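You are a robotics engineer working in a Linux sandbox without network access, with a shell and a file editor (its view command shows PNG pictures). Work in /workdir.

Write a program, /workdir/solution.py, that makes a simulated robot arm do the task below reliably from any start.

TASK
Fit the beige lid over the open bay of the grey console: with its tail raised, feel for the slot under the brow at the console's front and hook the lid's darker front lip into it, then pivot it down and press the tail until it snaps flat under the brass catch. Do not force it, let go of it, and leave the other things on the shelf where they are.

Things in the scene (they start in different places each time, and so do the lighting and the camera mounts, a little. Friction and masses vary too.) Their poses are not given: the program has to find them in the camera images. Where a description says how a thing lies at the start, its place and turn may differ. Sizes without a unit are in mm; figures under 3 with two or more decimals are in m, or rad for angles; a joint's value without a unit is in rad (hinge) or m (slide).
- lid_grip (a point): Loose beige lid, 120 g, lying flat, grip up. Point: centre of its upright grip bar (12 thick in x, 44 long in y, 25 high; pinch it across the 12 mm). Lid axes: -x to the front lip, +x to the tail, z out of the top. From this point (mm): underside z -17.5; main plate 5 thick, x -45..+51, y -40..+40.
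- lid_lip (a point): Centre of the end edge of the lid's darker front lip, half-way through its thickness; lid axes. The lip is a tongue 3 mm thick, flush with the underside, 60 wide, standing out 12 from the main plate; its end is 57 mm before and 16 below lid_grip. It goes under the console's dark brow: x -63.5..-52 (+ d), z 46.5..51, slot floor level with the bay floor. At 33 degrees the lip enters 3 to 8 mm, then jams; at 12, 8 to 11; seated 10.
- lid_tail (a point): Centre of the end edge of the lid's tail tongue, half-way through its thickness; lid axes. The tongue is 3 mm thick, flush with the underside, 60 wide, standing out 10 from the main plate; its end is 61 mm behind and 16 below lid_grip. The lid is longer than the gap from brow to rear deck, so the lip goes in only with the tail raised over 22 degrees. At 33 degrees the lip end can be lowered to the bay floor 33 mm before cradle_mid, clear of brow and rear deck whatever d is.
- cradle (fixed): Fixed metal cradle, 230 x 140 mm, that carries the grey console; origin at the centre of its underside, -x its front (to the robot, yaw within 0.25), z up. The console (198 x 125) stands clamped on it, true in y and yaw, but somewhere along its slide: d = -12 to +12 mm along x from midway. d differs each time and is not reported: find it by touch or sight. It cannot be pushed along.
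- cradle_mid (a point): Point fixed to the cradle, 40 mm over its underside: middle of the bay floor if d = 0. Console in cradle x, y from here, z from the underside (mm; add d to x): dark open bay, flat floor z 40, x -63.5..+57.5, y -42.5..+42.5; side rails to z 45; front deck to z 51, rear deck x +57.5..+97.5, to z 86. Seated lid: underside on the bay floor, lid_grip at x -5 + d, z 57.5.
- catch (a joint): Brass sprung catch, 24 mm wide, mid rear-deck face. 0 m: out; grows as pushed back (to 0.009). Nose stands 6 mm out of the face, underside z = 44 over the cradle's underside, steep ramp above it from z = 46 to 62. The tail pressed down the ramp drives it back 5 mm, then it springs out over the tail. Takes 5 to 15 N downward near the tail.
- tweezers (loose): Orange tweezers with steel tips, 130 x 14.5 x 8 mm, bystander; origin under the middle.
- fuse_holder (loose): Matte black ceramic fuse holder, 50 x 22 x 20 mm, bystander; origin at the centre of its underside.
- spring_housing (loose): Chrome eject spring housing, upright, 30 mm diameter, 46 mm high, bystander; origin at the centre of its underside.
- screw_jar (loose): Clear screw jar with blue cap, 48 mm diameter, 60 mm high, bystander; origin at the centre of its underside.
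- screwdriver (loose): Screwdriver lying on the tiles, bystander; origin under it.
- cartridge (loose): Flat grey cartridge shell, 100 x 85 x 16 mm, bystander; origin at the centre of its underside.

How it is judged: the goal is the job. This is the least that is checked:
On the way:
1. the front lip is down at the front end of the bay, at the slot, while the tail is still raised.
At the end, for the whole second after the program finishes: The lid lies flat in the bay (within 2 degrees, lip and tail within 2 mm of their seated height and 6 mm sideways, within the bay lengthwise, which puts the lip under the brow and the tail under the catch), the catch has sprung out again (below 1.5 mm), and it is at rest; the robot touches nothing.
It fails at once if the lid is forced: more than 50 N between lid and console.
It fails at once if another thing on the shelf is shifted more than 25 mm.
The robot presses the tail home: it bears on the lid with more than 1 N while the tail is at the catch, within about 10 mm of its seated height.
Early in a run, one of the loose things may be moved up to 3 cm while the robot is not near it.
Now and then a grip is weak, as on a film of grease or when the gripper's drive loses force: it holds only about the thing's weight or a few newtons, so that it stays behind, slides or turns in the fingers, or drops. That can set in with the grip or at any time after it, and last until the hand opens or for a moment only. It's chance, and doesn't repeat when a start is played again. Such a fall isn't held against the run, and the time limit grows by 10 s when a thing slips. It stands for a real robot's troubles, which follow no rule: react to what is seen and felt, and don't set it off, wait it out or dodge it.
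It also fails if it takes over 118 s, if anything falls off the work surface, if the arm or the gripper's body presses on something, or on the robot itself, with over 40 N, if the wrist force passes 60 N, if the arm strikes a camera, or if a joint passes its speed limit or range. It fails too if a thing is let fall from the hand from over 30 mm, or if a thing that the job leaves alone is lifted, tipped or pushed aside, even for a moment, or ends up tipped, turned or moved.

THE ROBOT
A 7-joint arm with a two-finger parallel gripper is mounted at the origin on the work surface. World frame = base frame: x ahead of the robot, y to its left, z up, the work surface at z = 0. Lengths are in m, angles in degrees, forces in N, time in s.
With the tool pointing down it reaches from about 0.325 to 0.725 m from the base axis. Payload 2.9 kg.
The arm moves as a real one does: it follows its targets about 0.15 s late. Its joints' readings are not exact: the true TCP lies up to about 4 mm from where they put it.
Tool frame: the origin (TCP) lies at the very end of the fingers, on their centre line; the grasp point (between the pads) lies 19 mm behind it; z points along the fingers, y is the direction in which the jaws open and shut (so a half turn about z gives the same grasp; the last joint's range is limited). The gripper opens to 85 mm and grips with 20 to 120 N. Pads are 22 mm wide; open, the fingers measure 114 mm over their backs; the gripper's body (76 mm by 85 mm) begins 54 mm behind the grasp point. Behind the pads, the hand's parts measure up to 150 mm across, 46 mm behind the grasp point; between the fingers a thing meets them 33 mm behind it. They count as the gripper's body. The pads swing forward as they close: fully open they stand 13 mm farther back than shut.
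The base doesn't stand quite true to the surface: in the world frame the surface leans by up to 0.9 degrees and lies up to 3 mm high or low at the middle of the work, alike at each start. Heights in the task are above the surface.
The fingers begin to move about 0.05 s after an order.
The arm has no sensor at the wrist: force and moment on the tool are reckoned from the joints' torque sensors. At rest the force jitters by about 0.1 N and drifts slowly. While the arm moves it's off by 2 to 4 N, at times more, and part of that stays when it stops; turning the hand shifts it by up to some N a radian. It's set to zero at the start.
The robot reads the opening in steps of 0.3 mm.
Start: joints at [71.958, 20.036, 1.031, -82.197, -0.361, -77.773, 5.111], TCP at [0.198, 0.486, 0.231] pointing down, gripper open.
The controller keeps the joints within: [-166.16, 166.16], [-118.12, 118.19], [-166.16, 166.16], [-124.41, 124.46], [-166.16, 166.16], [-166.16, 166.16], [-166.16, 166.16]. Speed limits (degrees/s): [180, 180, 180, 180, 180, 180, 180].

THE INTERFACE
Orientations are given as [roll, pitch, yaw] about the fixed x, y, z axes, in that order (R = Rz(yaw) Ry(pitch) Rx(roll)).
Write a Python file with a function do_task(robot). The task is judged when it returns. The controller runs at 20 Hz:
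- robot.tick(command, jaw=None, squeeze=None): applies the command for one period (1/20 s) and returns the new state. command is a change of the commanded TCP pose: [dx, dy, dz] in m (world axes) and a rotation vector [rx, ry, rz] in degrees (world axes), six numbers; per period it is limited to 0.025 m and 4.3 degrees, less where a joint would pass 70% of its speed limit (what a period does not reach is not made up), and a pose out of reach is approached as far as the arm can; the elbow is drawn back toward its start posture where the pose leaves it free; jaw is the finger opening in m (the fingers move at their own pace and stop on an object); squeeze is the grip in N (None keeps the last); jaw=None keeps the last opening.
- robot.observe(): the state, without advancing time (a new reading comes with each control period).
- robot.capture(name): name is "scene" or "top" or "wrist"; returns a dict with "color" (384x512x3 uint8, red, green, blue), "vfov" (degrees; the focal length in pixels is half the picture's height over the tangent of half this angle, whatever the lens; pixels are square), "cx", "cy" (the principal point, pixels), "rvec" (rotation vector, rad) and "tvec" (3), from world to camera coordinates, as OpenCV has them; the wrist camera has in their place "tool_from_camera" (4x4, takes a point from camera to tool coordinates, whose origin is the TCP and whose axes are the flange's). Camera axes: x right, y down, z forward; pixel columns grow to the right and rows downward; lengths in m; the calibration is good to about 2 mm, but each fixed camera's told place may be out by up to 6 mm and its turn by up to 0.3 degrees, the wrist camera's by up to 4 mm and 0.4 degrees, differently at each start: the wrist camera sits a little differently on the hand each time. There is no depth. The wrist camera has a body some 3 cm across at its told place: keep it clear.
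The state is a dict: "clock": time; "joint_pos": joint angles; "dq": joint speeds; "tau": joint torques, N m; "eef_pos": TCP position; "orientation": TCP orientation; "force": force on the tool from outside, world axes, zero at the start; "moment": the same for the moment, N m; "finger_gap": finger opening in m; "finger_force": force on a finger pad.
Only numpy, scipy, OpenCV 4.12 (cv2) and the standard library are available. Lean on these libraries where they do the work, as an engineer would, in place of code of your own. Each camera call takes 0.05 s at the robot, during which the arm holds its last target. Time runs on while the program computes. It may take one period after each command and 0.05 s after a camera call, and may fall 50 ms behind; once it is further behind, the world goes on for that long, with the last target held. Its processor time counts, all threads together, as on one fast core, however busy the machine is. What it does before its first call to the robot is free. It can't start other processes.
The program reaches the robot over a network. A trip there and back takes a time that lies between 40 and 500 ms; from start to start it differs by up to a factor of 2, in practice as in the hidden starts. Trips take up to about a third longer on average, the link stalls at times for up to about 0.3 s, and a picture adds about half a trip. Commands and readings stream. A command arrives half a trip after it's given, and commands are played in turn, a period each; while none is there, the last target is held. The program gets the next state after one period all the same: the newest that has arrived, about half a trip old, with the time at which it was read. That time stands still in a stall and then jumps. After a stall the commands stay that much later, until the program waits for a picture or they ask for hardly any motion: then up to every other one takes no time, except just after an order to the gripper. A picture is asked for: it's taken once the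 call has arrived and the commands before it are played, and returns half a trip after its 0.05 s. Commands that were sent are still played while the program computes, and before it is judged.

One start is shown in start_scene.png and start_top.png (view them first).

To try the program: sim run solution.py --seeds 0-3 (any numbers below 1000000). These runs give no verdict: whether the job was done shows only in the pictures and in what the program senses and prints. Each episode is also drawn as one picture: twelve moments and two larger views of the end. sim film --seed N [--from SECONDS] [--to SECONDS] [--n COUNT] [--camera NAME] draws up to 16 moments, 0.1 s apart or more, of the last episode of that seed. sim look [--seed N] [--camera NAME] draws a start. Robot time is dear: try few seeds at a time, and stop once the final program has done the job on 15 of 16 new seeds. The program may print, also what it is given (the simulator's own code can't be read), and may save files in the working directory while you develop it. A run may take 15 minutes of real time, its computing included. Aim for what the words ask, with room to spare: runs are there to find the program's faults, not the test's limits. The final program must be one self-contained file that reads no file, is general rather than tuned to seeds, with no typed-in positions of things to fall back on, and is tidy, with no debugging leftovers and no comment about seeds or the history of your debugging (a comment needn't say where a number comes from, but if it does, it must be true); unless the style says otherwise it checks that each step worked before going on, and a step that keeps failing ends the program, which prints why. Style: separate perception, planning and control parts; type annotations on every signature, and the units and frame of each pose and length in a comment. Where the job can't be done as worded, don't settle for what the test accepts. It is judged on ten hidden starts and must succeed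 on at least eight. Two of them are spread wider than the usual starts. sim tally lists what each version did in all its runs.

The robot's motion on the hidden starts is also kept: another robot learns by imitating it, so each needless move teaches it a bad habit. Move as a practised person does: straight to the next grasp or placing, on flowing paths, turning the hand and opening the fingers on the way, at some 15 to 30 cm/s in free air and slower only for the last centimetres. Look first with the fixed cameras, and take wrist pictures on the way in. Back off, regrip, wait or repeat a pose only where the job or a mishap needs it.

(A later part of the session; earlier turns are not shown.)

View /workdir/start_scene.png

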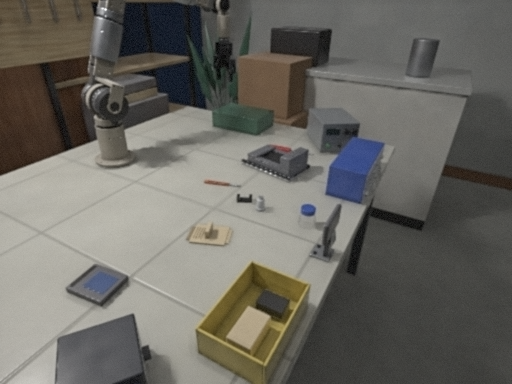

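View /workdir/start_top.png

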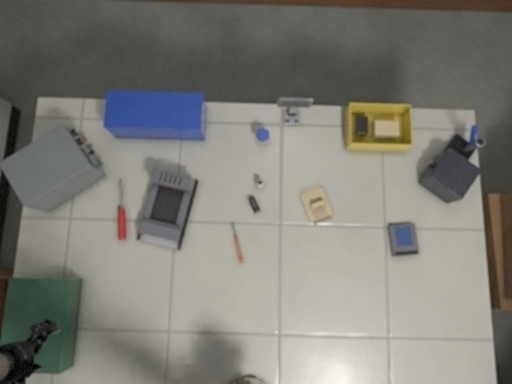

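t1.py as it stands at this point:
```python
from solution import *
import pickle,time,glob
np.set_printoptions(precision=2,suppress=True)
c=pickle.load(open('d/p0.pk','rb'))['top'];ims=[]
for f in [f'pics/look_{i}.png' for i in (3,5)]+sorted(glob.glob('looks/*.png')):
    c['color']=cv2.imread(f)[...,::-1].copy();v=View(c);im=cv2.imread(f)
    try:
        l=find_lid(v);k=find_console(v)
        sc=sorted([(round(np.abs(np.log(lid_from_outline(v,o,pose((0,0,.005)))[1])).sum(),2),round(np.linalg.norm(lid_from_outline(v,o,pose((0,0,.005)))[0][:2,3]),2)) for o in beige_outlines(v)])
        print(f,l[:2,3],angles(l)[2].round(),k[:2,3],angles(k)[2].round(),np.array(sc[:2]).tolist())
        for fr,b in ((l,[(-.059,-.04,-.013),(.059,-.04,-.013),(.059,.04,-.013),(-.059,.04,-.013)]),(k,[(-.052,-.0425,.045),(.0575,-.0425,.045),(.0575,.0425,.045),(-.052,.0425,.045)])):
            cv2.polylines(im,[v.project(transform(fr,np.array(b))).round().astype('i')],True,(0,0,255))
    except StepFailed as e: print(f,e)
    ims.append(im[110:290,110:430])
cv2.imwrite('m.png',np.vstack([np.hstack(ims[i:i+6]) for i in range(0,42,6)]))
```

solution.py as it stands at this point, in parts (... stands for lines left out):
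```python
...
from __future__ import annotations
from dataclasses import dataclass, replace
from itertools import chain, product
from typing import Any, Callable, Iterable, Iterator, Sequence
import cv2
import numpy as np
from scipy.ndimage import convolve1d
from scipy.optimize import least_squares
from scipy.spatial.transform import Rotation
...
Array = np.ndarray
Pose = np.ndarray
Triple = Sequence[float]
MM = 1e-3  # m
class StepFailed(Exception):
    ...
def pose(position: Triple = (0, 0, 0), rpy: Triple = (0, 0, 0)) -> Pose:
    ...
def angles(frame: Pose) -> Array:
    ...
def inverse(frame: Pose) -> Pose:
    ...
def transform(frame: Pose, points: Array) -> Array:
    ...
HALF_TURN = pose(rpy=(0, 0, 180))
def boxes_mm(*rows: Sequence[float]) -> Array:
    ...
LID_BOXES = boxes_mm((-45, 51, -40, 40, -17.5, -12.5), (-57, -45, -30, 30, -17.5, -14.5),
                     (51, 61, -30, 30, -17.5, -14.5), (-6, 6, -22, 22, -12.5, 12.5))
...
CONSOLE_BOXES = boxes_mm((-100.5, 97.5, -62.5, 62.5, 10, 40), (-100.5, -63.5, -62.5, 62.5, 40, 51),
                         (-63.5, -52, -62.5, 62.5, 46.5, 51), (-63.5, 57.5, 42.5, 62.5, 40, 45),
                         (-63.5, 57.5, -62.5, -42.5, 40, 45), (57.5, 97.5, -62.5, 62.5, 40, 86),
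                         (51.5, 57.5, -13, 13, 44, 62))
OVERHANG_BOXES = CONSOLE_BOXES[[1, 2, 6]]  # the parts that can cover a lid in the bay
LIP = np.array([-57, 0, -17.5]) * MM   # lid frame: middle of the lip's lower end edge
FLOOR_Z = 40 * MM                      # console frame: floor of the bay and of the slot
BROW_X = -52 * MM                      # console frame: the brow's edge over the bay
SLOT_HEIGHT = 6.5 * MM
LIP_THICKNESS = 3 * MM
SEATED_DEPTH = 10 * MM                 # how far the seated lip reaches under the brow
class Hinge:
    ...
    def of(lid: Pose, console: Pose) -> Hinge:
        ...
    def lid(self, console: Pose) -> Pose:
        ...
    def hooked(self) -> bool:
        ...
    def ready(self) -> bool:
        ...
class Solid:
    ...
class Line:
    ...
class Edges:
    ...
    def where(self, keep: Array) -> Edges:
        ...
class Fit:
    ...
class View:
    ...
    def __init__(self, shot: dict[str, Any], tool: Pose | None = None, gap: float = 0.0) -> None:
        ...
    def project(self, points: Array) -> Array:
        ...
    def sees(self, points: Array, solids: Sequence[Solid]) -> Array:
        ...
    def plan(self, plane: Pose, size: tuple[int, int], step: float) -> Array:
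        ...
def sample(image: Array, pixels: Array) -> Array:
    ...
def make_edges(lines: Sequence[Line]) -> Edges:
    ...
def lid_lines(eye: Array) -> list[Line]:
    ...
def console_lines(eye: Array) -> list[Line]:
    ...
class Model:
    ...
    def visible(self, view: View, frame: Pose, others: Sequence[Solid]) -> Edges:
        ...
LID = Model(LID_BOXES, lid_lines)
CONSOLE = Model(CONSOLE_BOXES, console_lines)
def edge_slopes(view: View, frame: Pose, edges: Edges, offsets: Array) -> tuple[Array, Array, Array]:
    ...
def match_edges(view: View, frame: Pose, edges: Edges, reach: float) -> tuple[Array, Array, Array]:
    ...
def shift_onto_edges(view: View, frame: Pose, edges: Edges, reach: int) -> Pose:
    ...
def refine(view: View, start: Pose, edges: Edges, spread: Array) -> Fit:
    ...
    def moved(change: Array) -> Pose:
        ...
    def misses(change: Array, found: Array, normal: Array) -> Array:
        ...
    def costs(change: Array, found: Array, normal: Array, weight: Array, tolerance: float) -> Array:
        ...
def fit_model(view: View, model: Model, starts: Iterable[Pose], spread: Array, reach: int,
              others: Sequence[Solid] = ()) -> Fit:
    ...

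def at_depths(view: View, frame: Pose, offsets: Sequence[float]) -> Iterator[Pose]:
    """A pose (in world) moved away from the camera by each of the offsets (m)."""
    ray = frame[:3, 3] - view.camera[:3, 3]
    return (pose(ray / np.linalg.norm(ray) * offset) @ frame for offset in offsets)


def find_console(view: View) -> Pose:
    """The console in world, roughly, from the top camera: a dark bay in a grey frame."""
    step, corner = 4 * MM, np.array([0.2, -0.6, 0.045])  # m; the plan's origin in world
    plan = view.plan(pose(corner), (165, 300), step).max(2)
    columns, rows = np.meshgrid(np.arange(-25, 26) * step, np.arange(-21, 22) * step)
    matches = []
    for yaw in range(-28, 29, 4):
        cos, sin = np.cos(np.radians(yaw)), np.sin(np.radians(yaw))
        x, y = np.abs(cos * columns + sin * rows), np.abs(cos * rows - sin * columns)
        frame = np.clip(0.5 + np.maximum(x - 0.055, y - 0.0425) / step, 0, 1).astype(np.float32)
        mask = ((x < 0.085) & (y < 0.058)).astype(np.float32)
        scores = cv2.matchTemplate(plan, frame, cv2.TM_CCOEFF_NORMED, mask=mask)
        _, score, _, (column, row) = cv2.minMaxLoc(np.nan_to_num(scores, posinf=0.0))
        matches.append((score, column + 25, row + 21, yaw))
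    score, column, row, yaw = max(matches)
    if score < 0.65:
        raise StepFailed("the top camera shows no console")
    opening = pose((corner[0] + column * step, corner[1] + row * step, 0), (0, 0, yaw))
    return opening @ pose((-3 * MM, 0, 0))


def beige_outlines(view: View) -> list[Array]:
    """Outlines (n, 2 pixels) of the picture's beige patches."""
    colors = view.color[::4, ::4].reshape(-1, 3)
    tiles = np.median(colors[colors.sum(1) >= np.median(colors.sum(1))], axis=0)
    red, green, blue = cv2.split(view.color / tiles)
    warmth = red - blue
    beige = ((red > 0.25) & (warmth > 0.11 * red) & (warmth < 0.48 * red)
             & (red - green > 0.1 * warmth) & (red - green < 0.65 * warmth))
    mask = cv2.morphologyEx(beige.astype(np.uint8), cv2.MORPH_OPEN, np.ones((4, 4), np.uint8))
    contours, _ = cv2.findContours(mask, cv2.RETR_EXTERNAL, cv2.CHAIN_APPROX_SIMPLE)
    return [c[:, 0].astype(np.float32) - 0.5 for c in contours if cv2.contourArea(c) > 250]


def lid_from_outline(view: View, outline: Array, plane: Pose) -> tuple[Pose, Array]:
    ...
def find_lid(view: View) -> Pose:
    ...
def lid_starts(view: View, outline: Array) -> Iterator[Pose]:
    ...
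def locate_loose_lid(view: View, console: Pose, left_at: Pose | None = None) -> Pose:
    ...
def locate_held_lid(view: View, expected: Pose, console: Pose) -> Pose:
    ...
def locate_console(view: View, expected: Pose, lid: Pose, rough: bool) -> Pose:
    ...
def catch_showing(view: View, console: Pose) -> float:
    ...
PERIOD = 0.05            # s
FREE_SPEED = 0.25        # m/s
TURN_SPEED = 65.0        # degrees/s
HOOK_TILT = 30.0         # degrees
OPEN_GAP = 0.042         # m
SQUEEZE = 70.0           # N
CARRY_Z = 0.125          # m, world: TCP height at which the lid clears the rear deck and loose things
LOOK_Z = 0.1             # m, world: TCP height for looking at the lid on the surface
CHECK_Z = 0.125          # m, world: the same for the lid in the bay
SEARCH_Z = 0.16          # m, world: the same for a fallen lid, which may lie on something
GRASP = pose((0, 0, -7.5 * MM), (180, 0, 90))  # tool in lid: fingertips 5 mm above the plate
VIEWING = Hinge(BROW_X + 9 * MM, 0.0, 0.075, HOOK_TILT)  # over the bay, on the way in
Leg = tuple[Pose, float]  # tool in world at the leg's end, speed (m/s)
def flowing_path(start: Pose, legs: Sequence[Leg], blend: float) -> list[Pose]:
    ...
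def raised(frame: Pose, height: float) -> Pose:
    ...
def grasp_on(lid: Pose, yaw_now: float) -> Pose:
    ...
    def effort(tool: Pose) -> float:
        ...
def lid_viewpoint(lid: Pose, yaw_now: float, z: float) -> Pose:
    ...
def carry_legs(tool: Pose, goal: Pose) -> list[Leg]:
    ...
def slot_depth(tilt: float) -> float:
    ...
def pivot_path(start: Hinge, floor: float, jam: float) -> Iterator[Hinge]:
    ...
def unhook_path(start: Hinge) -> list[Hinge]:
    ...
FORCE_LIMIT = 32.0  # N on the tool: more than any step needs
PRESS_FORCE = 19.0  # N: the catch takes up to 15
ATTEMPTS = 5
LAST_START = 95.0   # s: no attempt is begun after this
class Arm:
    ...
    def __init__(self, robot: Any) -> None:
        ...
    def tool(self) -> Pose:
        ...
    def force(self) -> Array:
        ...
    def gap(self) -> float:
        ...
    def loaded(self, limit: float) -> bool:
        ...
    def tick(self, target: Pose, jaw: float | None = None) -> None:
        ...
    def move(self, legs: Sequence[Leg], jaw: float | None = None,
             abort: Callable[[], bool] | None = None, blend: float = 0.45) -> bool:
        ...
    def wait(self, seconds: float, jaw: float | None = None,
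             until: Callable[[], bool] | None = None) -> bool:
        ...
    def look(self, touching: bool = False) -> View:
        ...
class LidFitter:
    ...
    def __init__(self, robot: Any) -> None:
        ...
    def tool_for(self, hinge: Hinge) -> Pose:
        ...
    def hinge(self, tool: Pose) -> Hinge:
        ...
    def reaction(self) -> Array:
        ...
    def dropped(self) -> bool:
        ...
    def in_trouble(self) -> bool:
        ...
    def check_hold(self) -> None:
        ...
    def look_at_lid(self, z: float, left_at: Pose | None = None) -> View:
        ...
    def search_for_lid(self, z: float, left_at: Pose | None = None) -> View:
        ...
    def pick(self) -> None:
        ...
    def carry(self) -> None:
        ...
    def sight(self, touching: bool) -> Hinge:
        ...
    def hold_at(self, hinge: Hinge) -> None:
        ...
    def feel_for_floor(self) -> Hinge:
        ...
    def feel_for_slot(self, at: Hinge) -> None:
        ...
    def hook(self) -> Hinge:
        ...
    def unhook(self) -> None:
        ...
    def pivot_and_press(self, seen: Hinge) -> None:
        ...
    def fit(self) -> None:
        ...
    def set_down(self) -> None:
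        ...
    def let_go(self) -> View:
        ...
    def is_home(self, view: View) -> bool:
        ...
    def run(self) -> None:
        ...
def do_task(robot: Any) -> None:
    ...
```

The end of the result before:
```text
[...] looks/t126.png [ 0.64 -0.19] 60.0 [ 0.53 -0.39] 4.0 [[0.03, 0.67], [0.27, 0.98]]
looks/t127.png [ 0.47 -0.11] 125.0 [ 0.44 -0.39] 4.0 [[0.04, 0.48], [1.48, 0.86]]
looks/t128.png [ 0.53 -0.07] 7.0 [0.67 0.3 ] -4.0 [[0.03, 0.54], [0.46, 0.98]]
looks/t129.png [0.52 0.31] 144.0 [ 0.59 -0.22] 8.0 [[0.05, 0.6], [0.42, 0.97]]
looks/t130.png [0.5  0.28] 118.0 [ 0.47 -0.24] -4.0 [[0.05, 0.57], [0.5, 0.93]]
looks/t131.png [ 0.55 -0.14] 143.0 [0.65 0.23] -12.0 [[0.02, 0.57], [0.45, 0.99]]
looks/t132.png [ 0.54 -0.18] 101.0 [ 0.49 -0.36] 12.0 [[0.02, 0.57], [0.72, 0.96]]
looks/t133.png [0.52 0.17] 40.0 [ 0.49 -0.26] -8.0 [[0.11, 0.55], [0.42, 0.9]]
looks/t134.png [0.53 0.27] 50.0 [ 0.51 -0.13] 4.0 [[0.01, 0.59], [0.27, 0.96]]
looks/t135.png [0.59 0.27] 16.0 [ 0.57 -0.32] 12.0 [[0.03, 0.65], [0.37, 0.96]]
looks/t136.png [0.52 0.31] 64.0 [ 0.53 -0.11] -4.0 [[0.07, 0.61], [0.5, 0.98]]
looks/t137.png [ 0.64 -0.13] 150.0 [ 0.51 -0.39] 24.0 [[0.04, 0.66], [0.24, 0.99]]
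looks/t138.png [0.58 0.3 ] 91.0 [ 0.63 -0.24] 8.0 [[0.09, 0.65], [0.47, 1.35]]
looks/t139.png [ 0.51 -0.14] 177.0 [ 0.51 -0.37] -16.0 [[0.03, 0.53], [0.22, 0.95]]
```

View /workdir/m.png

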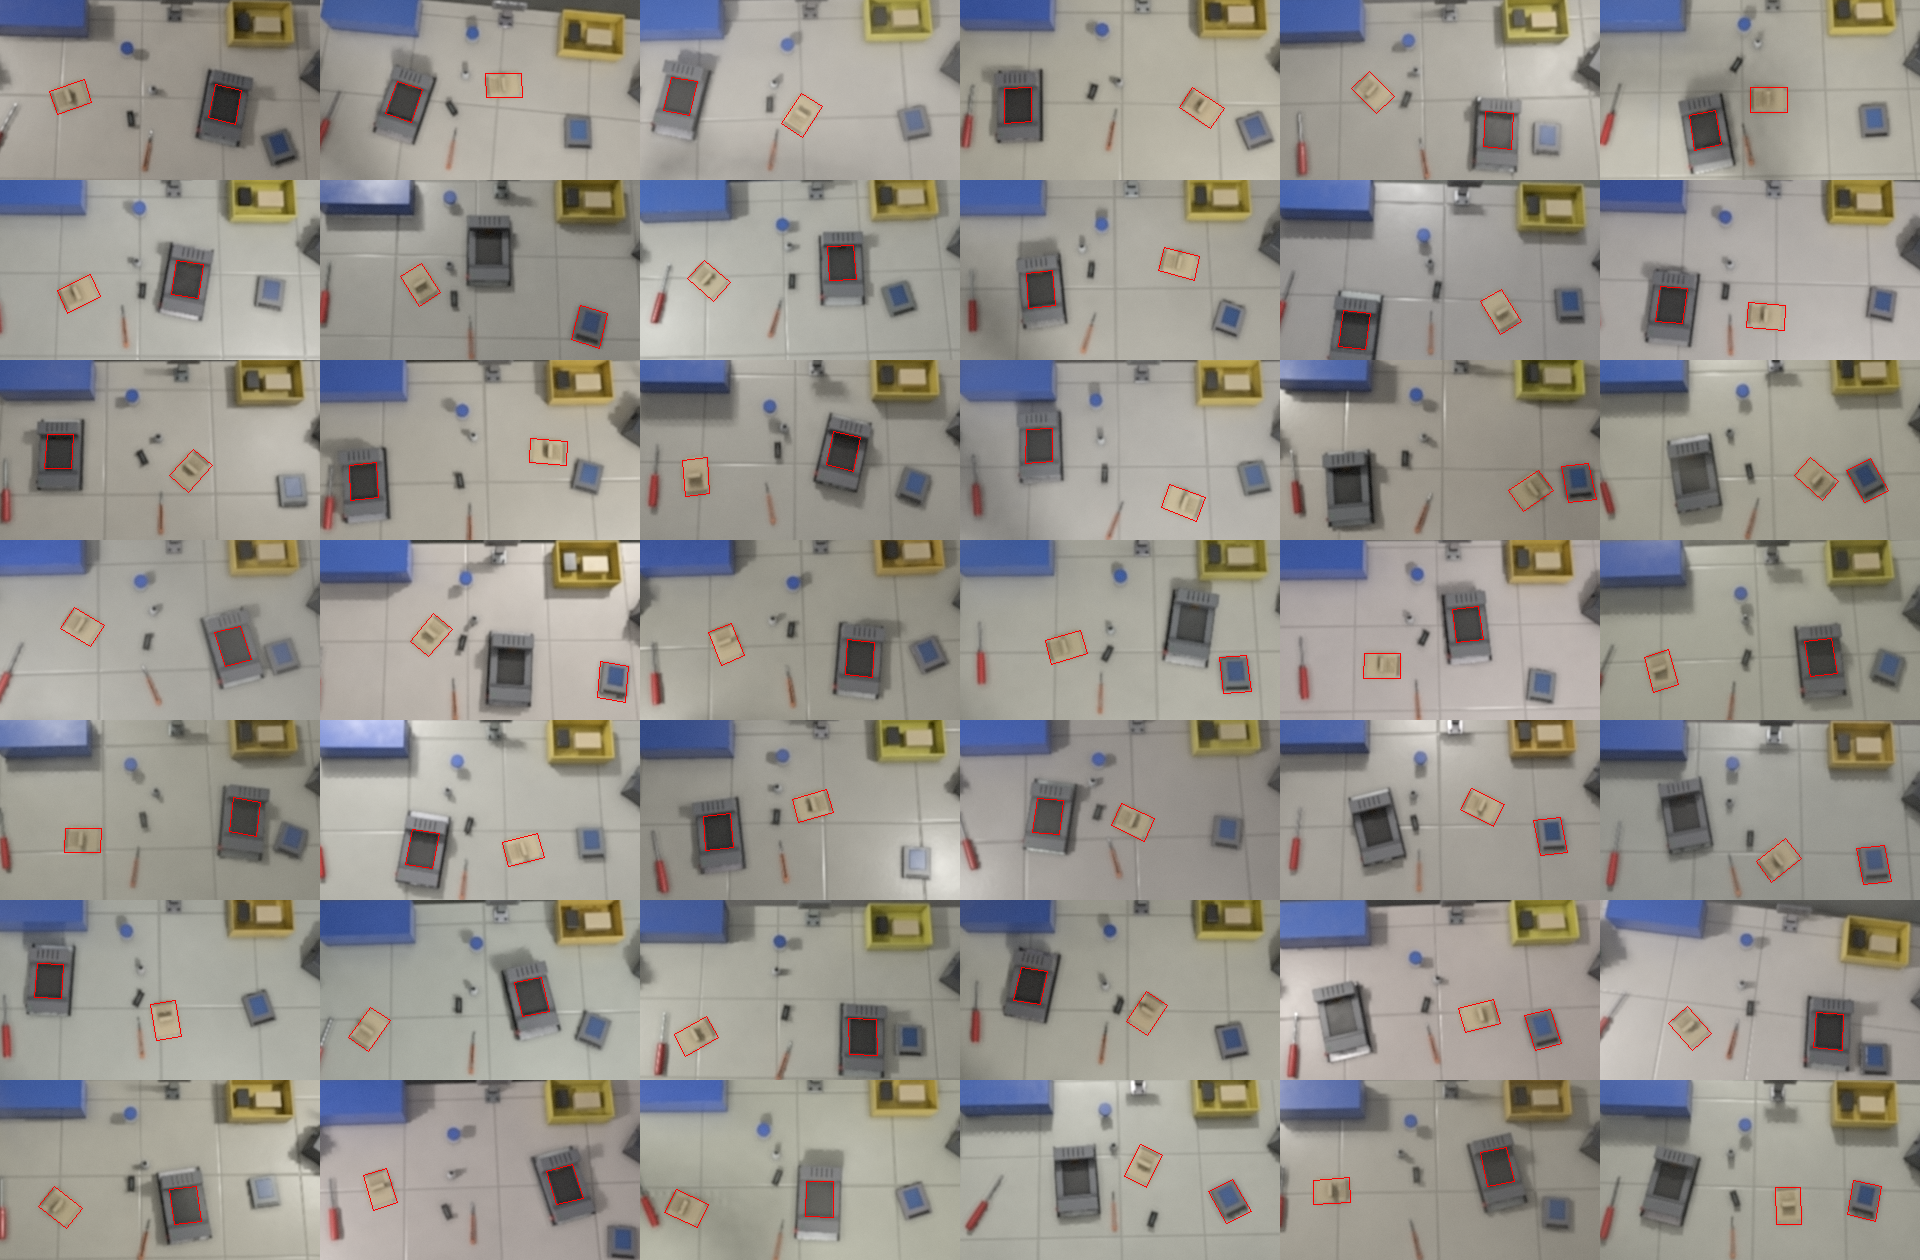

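```bash
cd /workdir; python3 - <<'E'
s=open('solution.py').read()
def between(a,b,new):
    global s
    i=s.index(a);j=s.index(b,i) if b else len(s);s=s[:i]+new+s[j:]
between("def find_console","def beige_outlines",'''def find_console(view: View) -> Pose:
    """The console in world, roughly, from the top camera: a dark bay in a grey body on pale tiles."""
    step, margin = 4 * MM, 9  # m per cell; cells by which the body's template is the larger
    x, y = np.meshgrid(np.arange(-30, 31) * step, np.arange(-23, 24) * step)  # m, console frame

    def outside(middle: float, half_length: float, half_width: float) -> Array:
        """0 within a rectangle (m, console frame), 1 beyond it."""
        distance = np.maximum(np.abs(x - middle) - half_length, np.abs(y) - half_width)
        return np.clip(0.5 + distance / step, 0, 1).astype(np.float32)

    bay = outside(0.003, 0.055, 0.0425)
    body = 0.4 * bay + outside(0.0, 0.107, 0.068)
    inner = np.s_[margin:-margin, margin:-margin]
    matches = []
    for yaw in range(-30, 31, 2):
        corner = pose((0.55, 0, 0.045), (0, 0, yaw)) @ pose((-0.5, -0.66, 0))  # the plan in world
        plan = cv2.cvtColor(view.plan(corner, (250, 330), step), cv2.COLOR_RGB2GRAY)
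        scores = (cv2.matchTemplate(plan, body, cv2.TM_CCOEFF_NORMED)
                  + cv2.matchTemplate(plan[inner], bay[inner], cv2.TM_CCOEFF_NORMED)) / 2
        _, score, _, (column, row) = cv2.minMaxLoc(scores)
        matches.append((score, corner @ pose((column * step - x[0, 0], row * step - y[0, 0], -0.045))))
    score, console = max(matches, key=lambda match: match[0])
    print(round(score,2),end=' ')
    if score < 0.55:
        raise StepFailed("the top camera shows no console")
    return console


''')
open('solution.py','w').write(s)
E
time python3 t1.py | cut -c1-70
```

View /workdir/m.png

```text
0.86 pics/look_3.png [0.62 0.24] 107.0 [ 0.57 -0.25] -16.0 [[0.09, 0.6
0.87 pics/look_5.png [ 0.65 -0.14] 87.0 [0.6  0.18] -20.0 [[0.1, 0.66]
0.79 looks/t100.png [ 0.55 -0.06] 144.0 [0.62 0.32] -12.0 [[0.04, 0.56
0.83 looks/t101.png [ 0.56 -0.32] 52.0 [0.59 0.27] 2.0 [[0.02, 0.65], 
0.67 looks/t102.png [0.64 0.16] 43.0 [ 0.49 -0.23] -8.0 [[0.04, 0.66],
0.8 looks/t103.png [ 0.6  -0.08] 87.0 [0.51 0.12] 10.0 [[0.02, 0.61], 
0.83 looks/t104.png [0.57 0.21] 114.0 [ 0.59 -0.14] -14.0 [[0.07, 0.61
0.77 looks/t105.png [0.59 0.14] 31.0 [ 0.43 -0.38] -20.0 [[0.03, 0.61]
0.85 looks/t106.png [0.61 0.24] 47.0 [ 0.64 -0.19] 0.0 [[0.11, 0.66], 
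0.85 looks/t107.png [ 0.65 -0.25] 72.0 [0.57 0.2 ] 6.0 [[0.03, 0.69], 
0.79 looks/t108.png [ 0.49 -0.24] 28.0 [0.44 0.22] -6.0 [[0.07, 0.55],
0.85 looks/t109.png [ 0.48 -0.07] 83.0 [0.52 0.22] -8.0 [[0.05, 0.49],
0.77 looks/t110.png [ 0.56 -0.15] 135.0 [0.63 0.26] -4.0 [[0.14, 0.58]
0.81 looks/t111.png [ 0.62 -0.28] 82.0 [0.54 0.31] 4.0 [[0.06, 0.68], 
0.78 looks/t112.png [0.56 0.28] 5.0 [ 0.49 -0.4 ] -22.0 [[0.05, 0.63],
0.86 looks/t113.png [ 0.45 -0.25] 66.0 [0.65 0.2 ] 2.0 [[0.09, 0.52], 
0.75 looks/t114.png [ 0.49 -0.34] 121.0 [ 0.5  -0.48] 2.0 [[0.12, 0.59
0.79 looks/t115.png [ 0.53 -0.23] 45.0 [ 0.51 -0.38] 24.0 [[0.03, 0.58
0.79 looks/t116.png [0.66 0.2 ] 56.0 [ 0.56 -0.28] 10.0 [[0.06, 0.68],
0.79 looks/t117.png [0.62 0.1 ] 138.0 [ 0.51 -0.14] -8.0 [[0.01, 0.63]
0.83 looks/t118.png [0.6  0.18] 21.0 [ 0.53 -0.23] -8.0 [[0.08, 0.63],
0.77 looks/t119.png [0.58 0.12] 104.0 [ 0.64 -0.28] -14.0 [[0.04, 0.6]
0.86 looks/t120.png [0.52 0.13] 88.0 [ 0.64 -0.14] 2.0 [[0.08, 0.54], 
0.85 looks/t121.png [0.51 0.27] 15.0 [ 0.53 -0.24] 0.0 [[0.01, 0.58], 
0.81 looks/t122.png [0.55 0.2 ] 87.0 [ 0.59 -0.32] -10.0 [[0.14, 0.58]
0.76 looks/t123.png [ 0.5  -0.19] 102.0 [ 0.5  -0.39] 0.0 [[0.05, 0.53
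0.83 looks/t124.png [ 0.65 -0.1 ] 103.0 [0.56 0.2 ] 6.0 [[0.02, 0.65],
0.76 looks/t125.png [ 0.59 -0.1 ] 62.0 [ 0.54 -0.39] -12.0 [[0.03, 0.6
0.81 looks/t126.png [ 0.64 -0.19] 60.0 [0.58 0.15] 12.0 [[0.03, 0.67],
0.77 looks/t127.png [ 0.47 -0.11] 125.0 [ 0.44 -0.39] 0.0 [[0.04, 0.48
0.84 looks/t128.png [ 0.53 -0.07] 7.0 [0.67 0.3 ] -2.0 [[0.03, 0.54], 
0.8 looks/t129.png [0.52 0.31] 144.0 [ 0.6  -0.21] 10.0 [[0.05, 0.6], 
0.86 looks/t130.png [0.5  0.28] 118.0 [ 0.47 -0.24] -6.0 [[0.05, 0.57]
0.84 looks/t131.png [ 0.55 -0.14] 143.0 [0.65 0.23] -12.0 [[0.02, 0.57
0.78 looks/t132.png [ 0.54 -0.18] 101.0 [ 0.48 -0.37] 12.0 [[0.02, 0.5
0.88 looks/t133.png [0.52 0.17] 40.0 [ 0.49 -0.26] -6.0 [[0.11, 0.55],
0.74 looks/t134.png [0.53 0.27] 50.0 [ 0.51 -0.13] 6.0 [[0.01, 0.59], 
0.87 looks/t135.png [0.59 0.27] 16.0 [ 0.56 -0.32] 12.0 [[0.03, 0.65],
0.86 looks/t136.png [0.52 0.31] 64.0 [ 0.53 -0.11] -6.0 [[0.07, 0.61],
0.8 looks/t137.png [ 0.64 -0.13] 150.0 [0.61 0.08] 4.0 [[0.04, 0.66], 
0.81 looks/t138.png [0.58 0.3 ] 91.0 [ 0.62 -0.23] 10.0 [[0.09, 0.65],
0.81 looks/t139.png [ 0.51 -0.14] 177.0 [0.6  0.23] -16.0 [[0.03, 0.53

real	0m12.174s
user	0m12.104s
sys	0m0.199s
```

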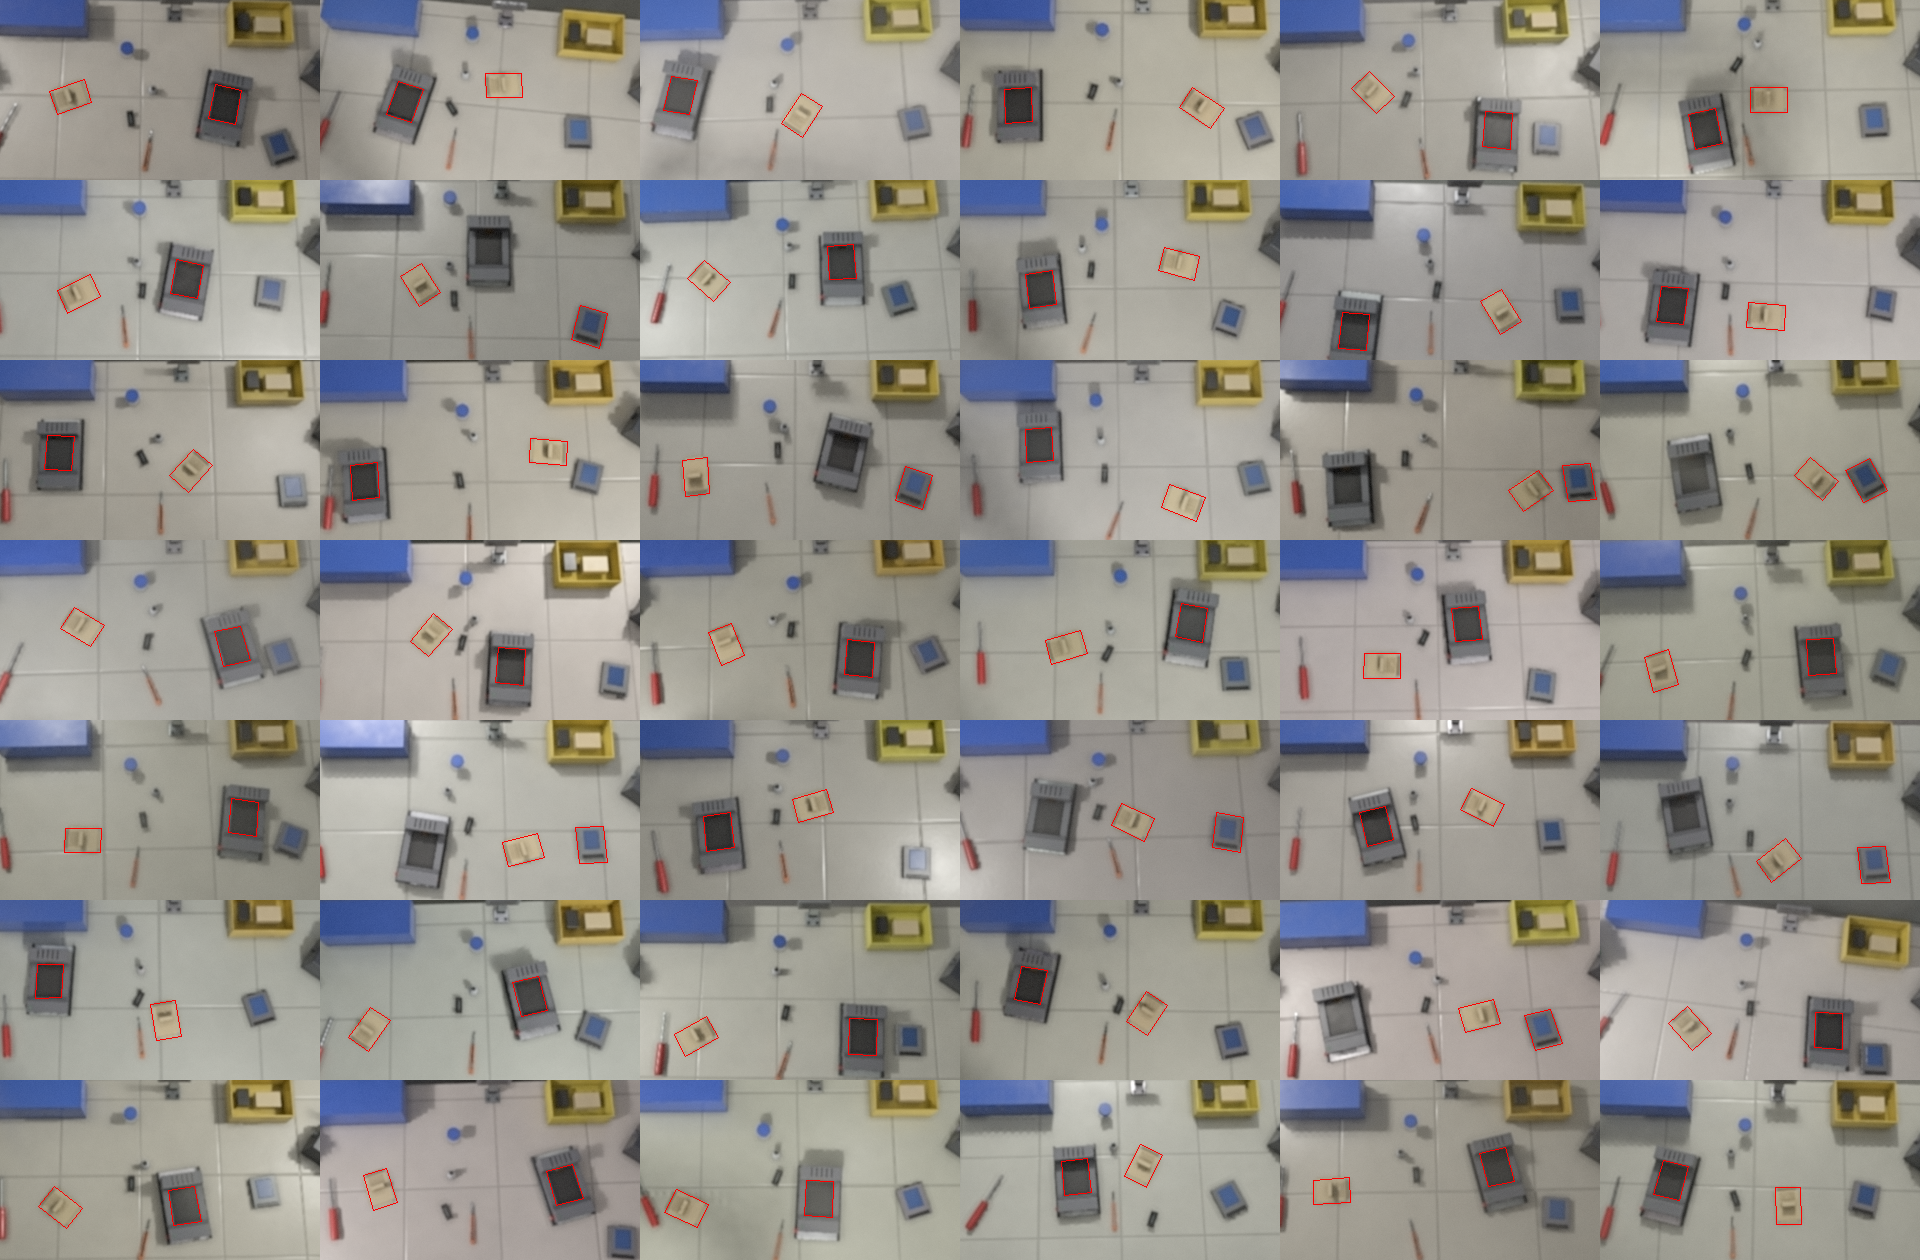

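```bash
cd /workdir; python3 - <<'E'
s=open('solution.py').read()
def between(a,b,new):
    global s
    i=s.index(a);j=s.index(b,i) if b else len(s);s=s[:i]+new+s[j:]
between("    bay = outside","        _, score, _, (col",'''    bay = outside(0.003, 0.055, 0.0425)
    body = outside(0.003, 0.063, 0.05) * (1 - outside(0.0, 0.095, 0.06))
    tiles = outside(0.0, 0.112, 0.078)
    inner = np.s_[margin:-margin, margin:-margin]
    matches = []
    for yaw in range(-30, 31, 3):
        corner = pose((0.55, 0, 0.045), (0, 0, yaw)) @ pose((-0.5, -0.66, 0))  # the plan in world
        plan = cv2.cvtColor(view.plan(corner, (250, 330), step), cv2.COLOR_RGB2GRAY)
        on_body, around = (cv2.matchTemplate(plan, ring / ring.sum(), cv2.TM_CCORR) for ring in (body, tiles))
        stands_out = np.clip((1 - on_body / (around + 1)) / 0.2, 0, 1)
        scores = stands_out * cv2.matchTemplate(plan[inner], bay[inner], cv2.TM_CCOEFF_NORMED)
''')
s=s.replace("cells by which the body's template is the larger","cells of the template that lie beyond the bay's rim").replace("score < 0.55","score < 0.5")
s=s.replace("    print(round(score,2),end=' ')\n","    print(round(score,2),round(max(m[0] for m in matches if np.linalg.norm((m[1]-console)[:2,3])>.05 or m[0]==min(k[0] for k in matches)),2),end=' ')\n")
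open('solution.py','w').write(s)
E
time python3 t1.py | cut -c1-70;sed -i '/print(round(score,2)/d' solution.py
```

View /workdir/m.png

```text
0.9 0.58 pics/look_3.png [0.62 0.24] 107.0 [ 0.57 -0.26] -15.0 [[0.09,
0.93 0.49 pics/look_5.png [ 0.65 -0.14] 87.0 [0.59 0.18] -21.0 [[0.1, 
0.91 0.42 looks/t100.png [ 0.55 -0.06] 144.0 [0.62 0.32] -12.0 [[0.04,
0.92 0.62 looks/t101.png [ 0.56 -0.32] 52.0 [0.59 0.27] 0.0 [[0.02, 0.
0.73 0.33 looks/t102.png [0.64 0.16] 43.0 [ 0.49 -0.23] -9.0 [[0.04, 0
0.87 0.54 looks/t103.png [ 0.6  -0.08] 87.0 [0.51 0.12] 9.0 [[0.02, 0.
0.91 0.55 looks/t104.png [0.57 0.21] 114.0 [ 0.59 -0.14] -12.0 [[0.07,
0.73 0.5 looks/t105.png [0.59 0.14] 31.0 [ 0.71 -0.09] -3.0 [[0.03, 0.
0.88 0.6 looks/t106.png [0.61 0.24] 47.0 [ 0.64 -0.19] -3.0 [[0.11, 0.
0.93 0.54 looks/t107.png [ 0.65 -0.25] 72.0 [0.57 0.2 ] 6.0 [[0.03, 0.
0.85 0.61 looks/t108.png [ 0.49 -0.24] 28.0 [0.45 0.22] -6.0 [[0.07, 0
0.93 0.6 looks/t109.png [ 0.48 -0.07] 83.0 [0.52 0.22] -9.0 [[0.05, 0.
0.82 0.54 looks/t110.png [ 0.56 -0.15] 135.0 [0.63 0.26] -3.0 [[0.14, 
0.93 0.63 looks/t111.png [ 0.62 -0.28] 82.0 [0.54 0.31] 3.0 [[0.06, 0.
0.81 0.55 looks/t112.png [0.56 0.28] 5.0 [ 0.62 -0.19] -18.0 [[0.05, 0
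0.94 0.54 looks/t113.png [ 0.45 -0.25] 66.0 [0.65 0.2 ] 0.0 [[0.09, 0.
0.8 0.54 looks/t114.png [ 0.49 -0.34] 121.0 [0.53 0.24] 3.0 [[0.12, 0.
0.68 0.53 looks/t115.png [ 0.53 -0.23] 45.0 [0.56 0.16] 9.0 [[0.03, 0.
0.77 0.51 looks/t116.png [0.66 0.2 ] 56.0 [ 0.57 -0.28] 9.0 [[0.06, 0.
0.85 0.55 looks/t117.png [0.62 0.1 ] 138.0 [ 0.51 -0.14] -6.0 [[0.01, 
0.93 0.58 looks/t118.png [0.6  0.18] 21.0 [ 0.52 -0.23] -9.0 [[0.08, 0
0.81 0.46 looks/t119.png [0.58 0.12] 104.0 [ 0.63 -0.28] -12.0 [[0.04,
0.92 0.54 looks/t120.png [0.52 0.13] 88.0 [ 0.64 -0.14] 3.0 [[0.08, 0.
0.88 0.61 looks/t121.png [0.51 0.27] 15.0 [ 0.53 -0.24] 0.0 [[0.01, 0.
0.85 0.47 looks/t122.png [0.55 0.2 ] 87.0 [ 0.59 -0.32] -9.0 [[0.14, 0
0.85 0.46 looks/t123.png [ 0.5  -0.19] 102.0 [0.51 0.13] -12.0 [[0.05,
0.91 0.6 looks/t124.png [ 0.65 -0.1 ] 103.0 [0.56 0.2 ] 6.0 [[0.02, 0.
0.78 0.48 looks/t125.png [ 0.59 -0.1 ] 62.0 [0.62 0.17] -6.0 [[0.03, 0
0.83 0.55 looks/t126.png [ 0.64 -0.19] 60.0 [0.58 0.15] 12.0 [[0.03, 0
0.77 0.55 looks/t127.png [ 0.47 -0.11] 125.0 [0.63 0.19] 6.0 [[0.04, 0
0.92 0.59 looks/t128.png [ 0.53 -0.07] 7.0 [0.67 0.3 ] -6.0 [[0.03, 0.
0.93 0.53 looks/t129.png [0.52 0.31] 144.0 [ 0.59 -0.22] 9.0 [[0.05, 0
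0.92 0.63 looks/t130.png [0.5  0.28] 118.0 [ 0.47 -0.24] -6.0 [[0.05, 
0.93 0.57 looks/t131.png [ 0.55 -0.14] 143.0 [0.65 0.23] -12.0 [[0.02,
0.57 0.49 looks/t132.png [ 0.54 -0.18] 101.0 [0.56 0.26] 12.0 [[0.02, 
0.93 0.63 looks/t133.png [0.52 0.17] 40.0 [ 0.49 -0.26] -9.0 [[0.11, 0
0.85 0.47 looks/t134.png [0.53 0.27] 50.0 [ 0.51 -0.12] 6.0 [[0.01, 0.
0.93 0.63 looks/t135.png [0.59 0.27] 16.0 [ 0.56 -0.32] 12.0 [[0.03, 0
0.92 0.4 looks/t136.png [0.52 0.31] 64.0 [ 0.53 -0.11] -6.0 [[0.07, 0.
0.77 0.56 looks/t137.png [ 0.64 -0.13] 150.0 [0.61 0.08] 0.0 [[0.04, 0
0.87 0.59 looks/t138.png [0.58 0.3 ] 91.0 [ 0.62 -0.24] 9.0 [[0.09, 0.
0.86 0.6 looks/t139.png [ 0.51 -0.14] 177.0 [0.6  0.23] -15.0 [[0.03, 

real	0m8.476s
user	0m8.788s
sys	0m0.205s
```

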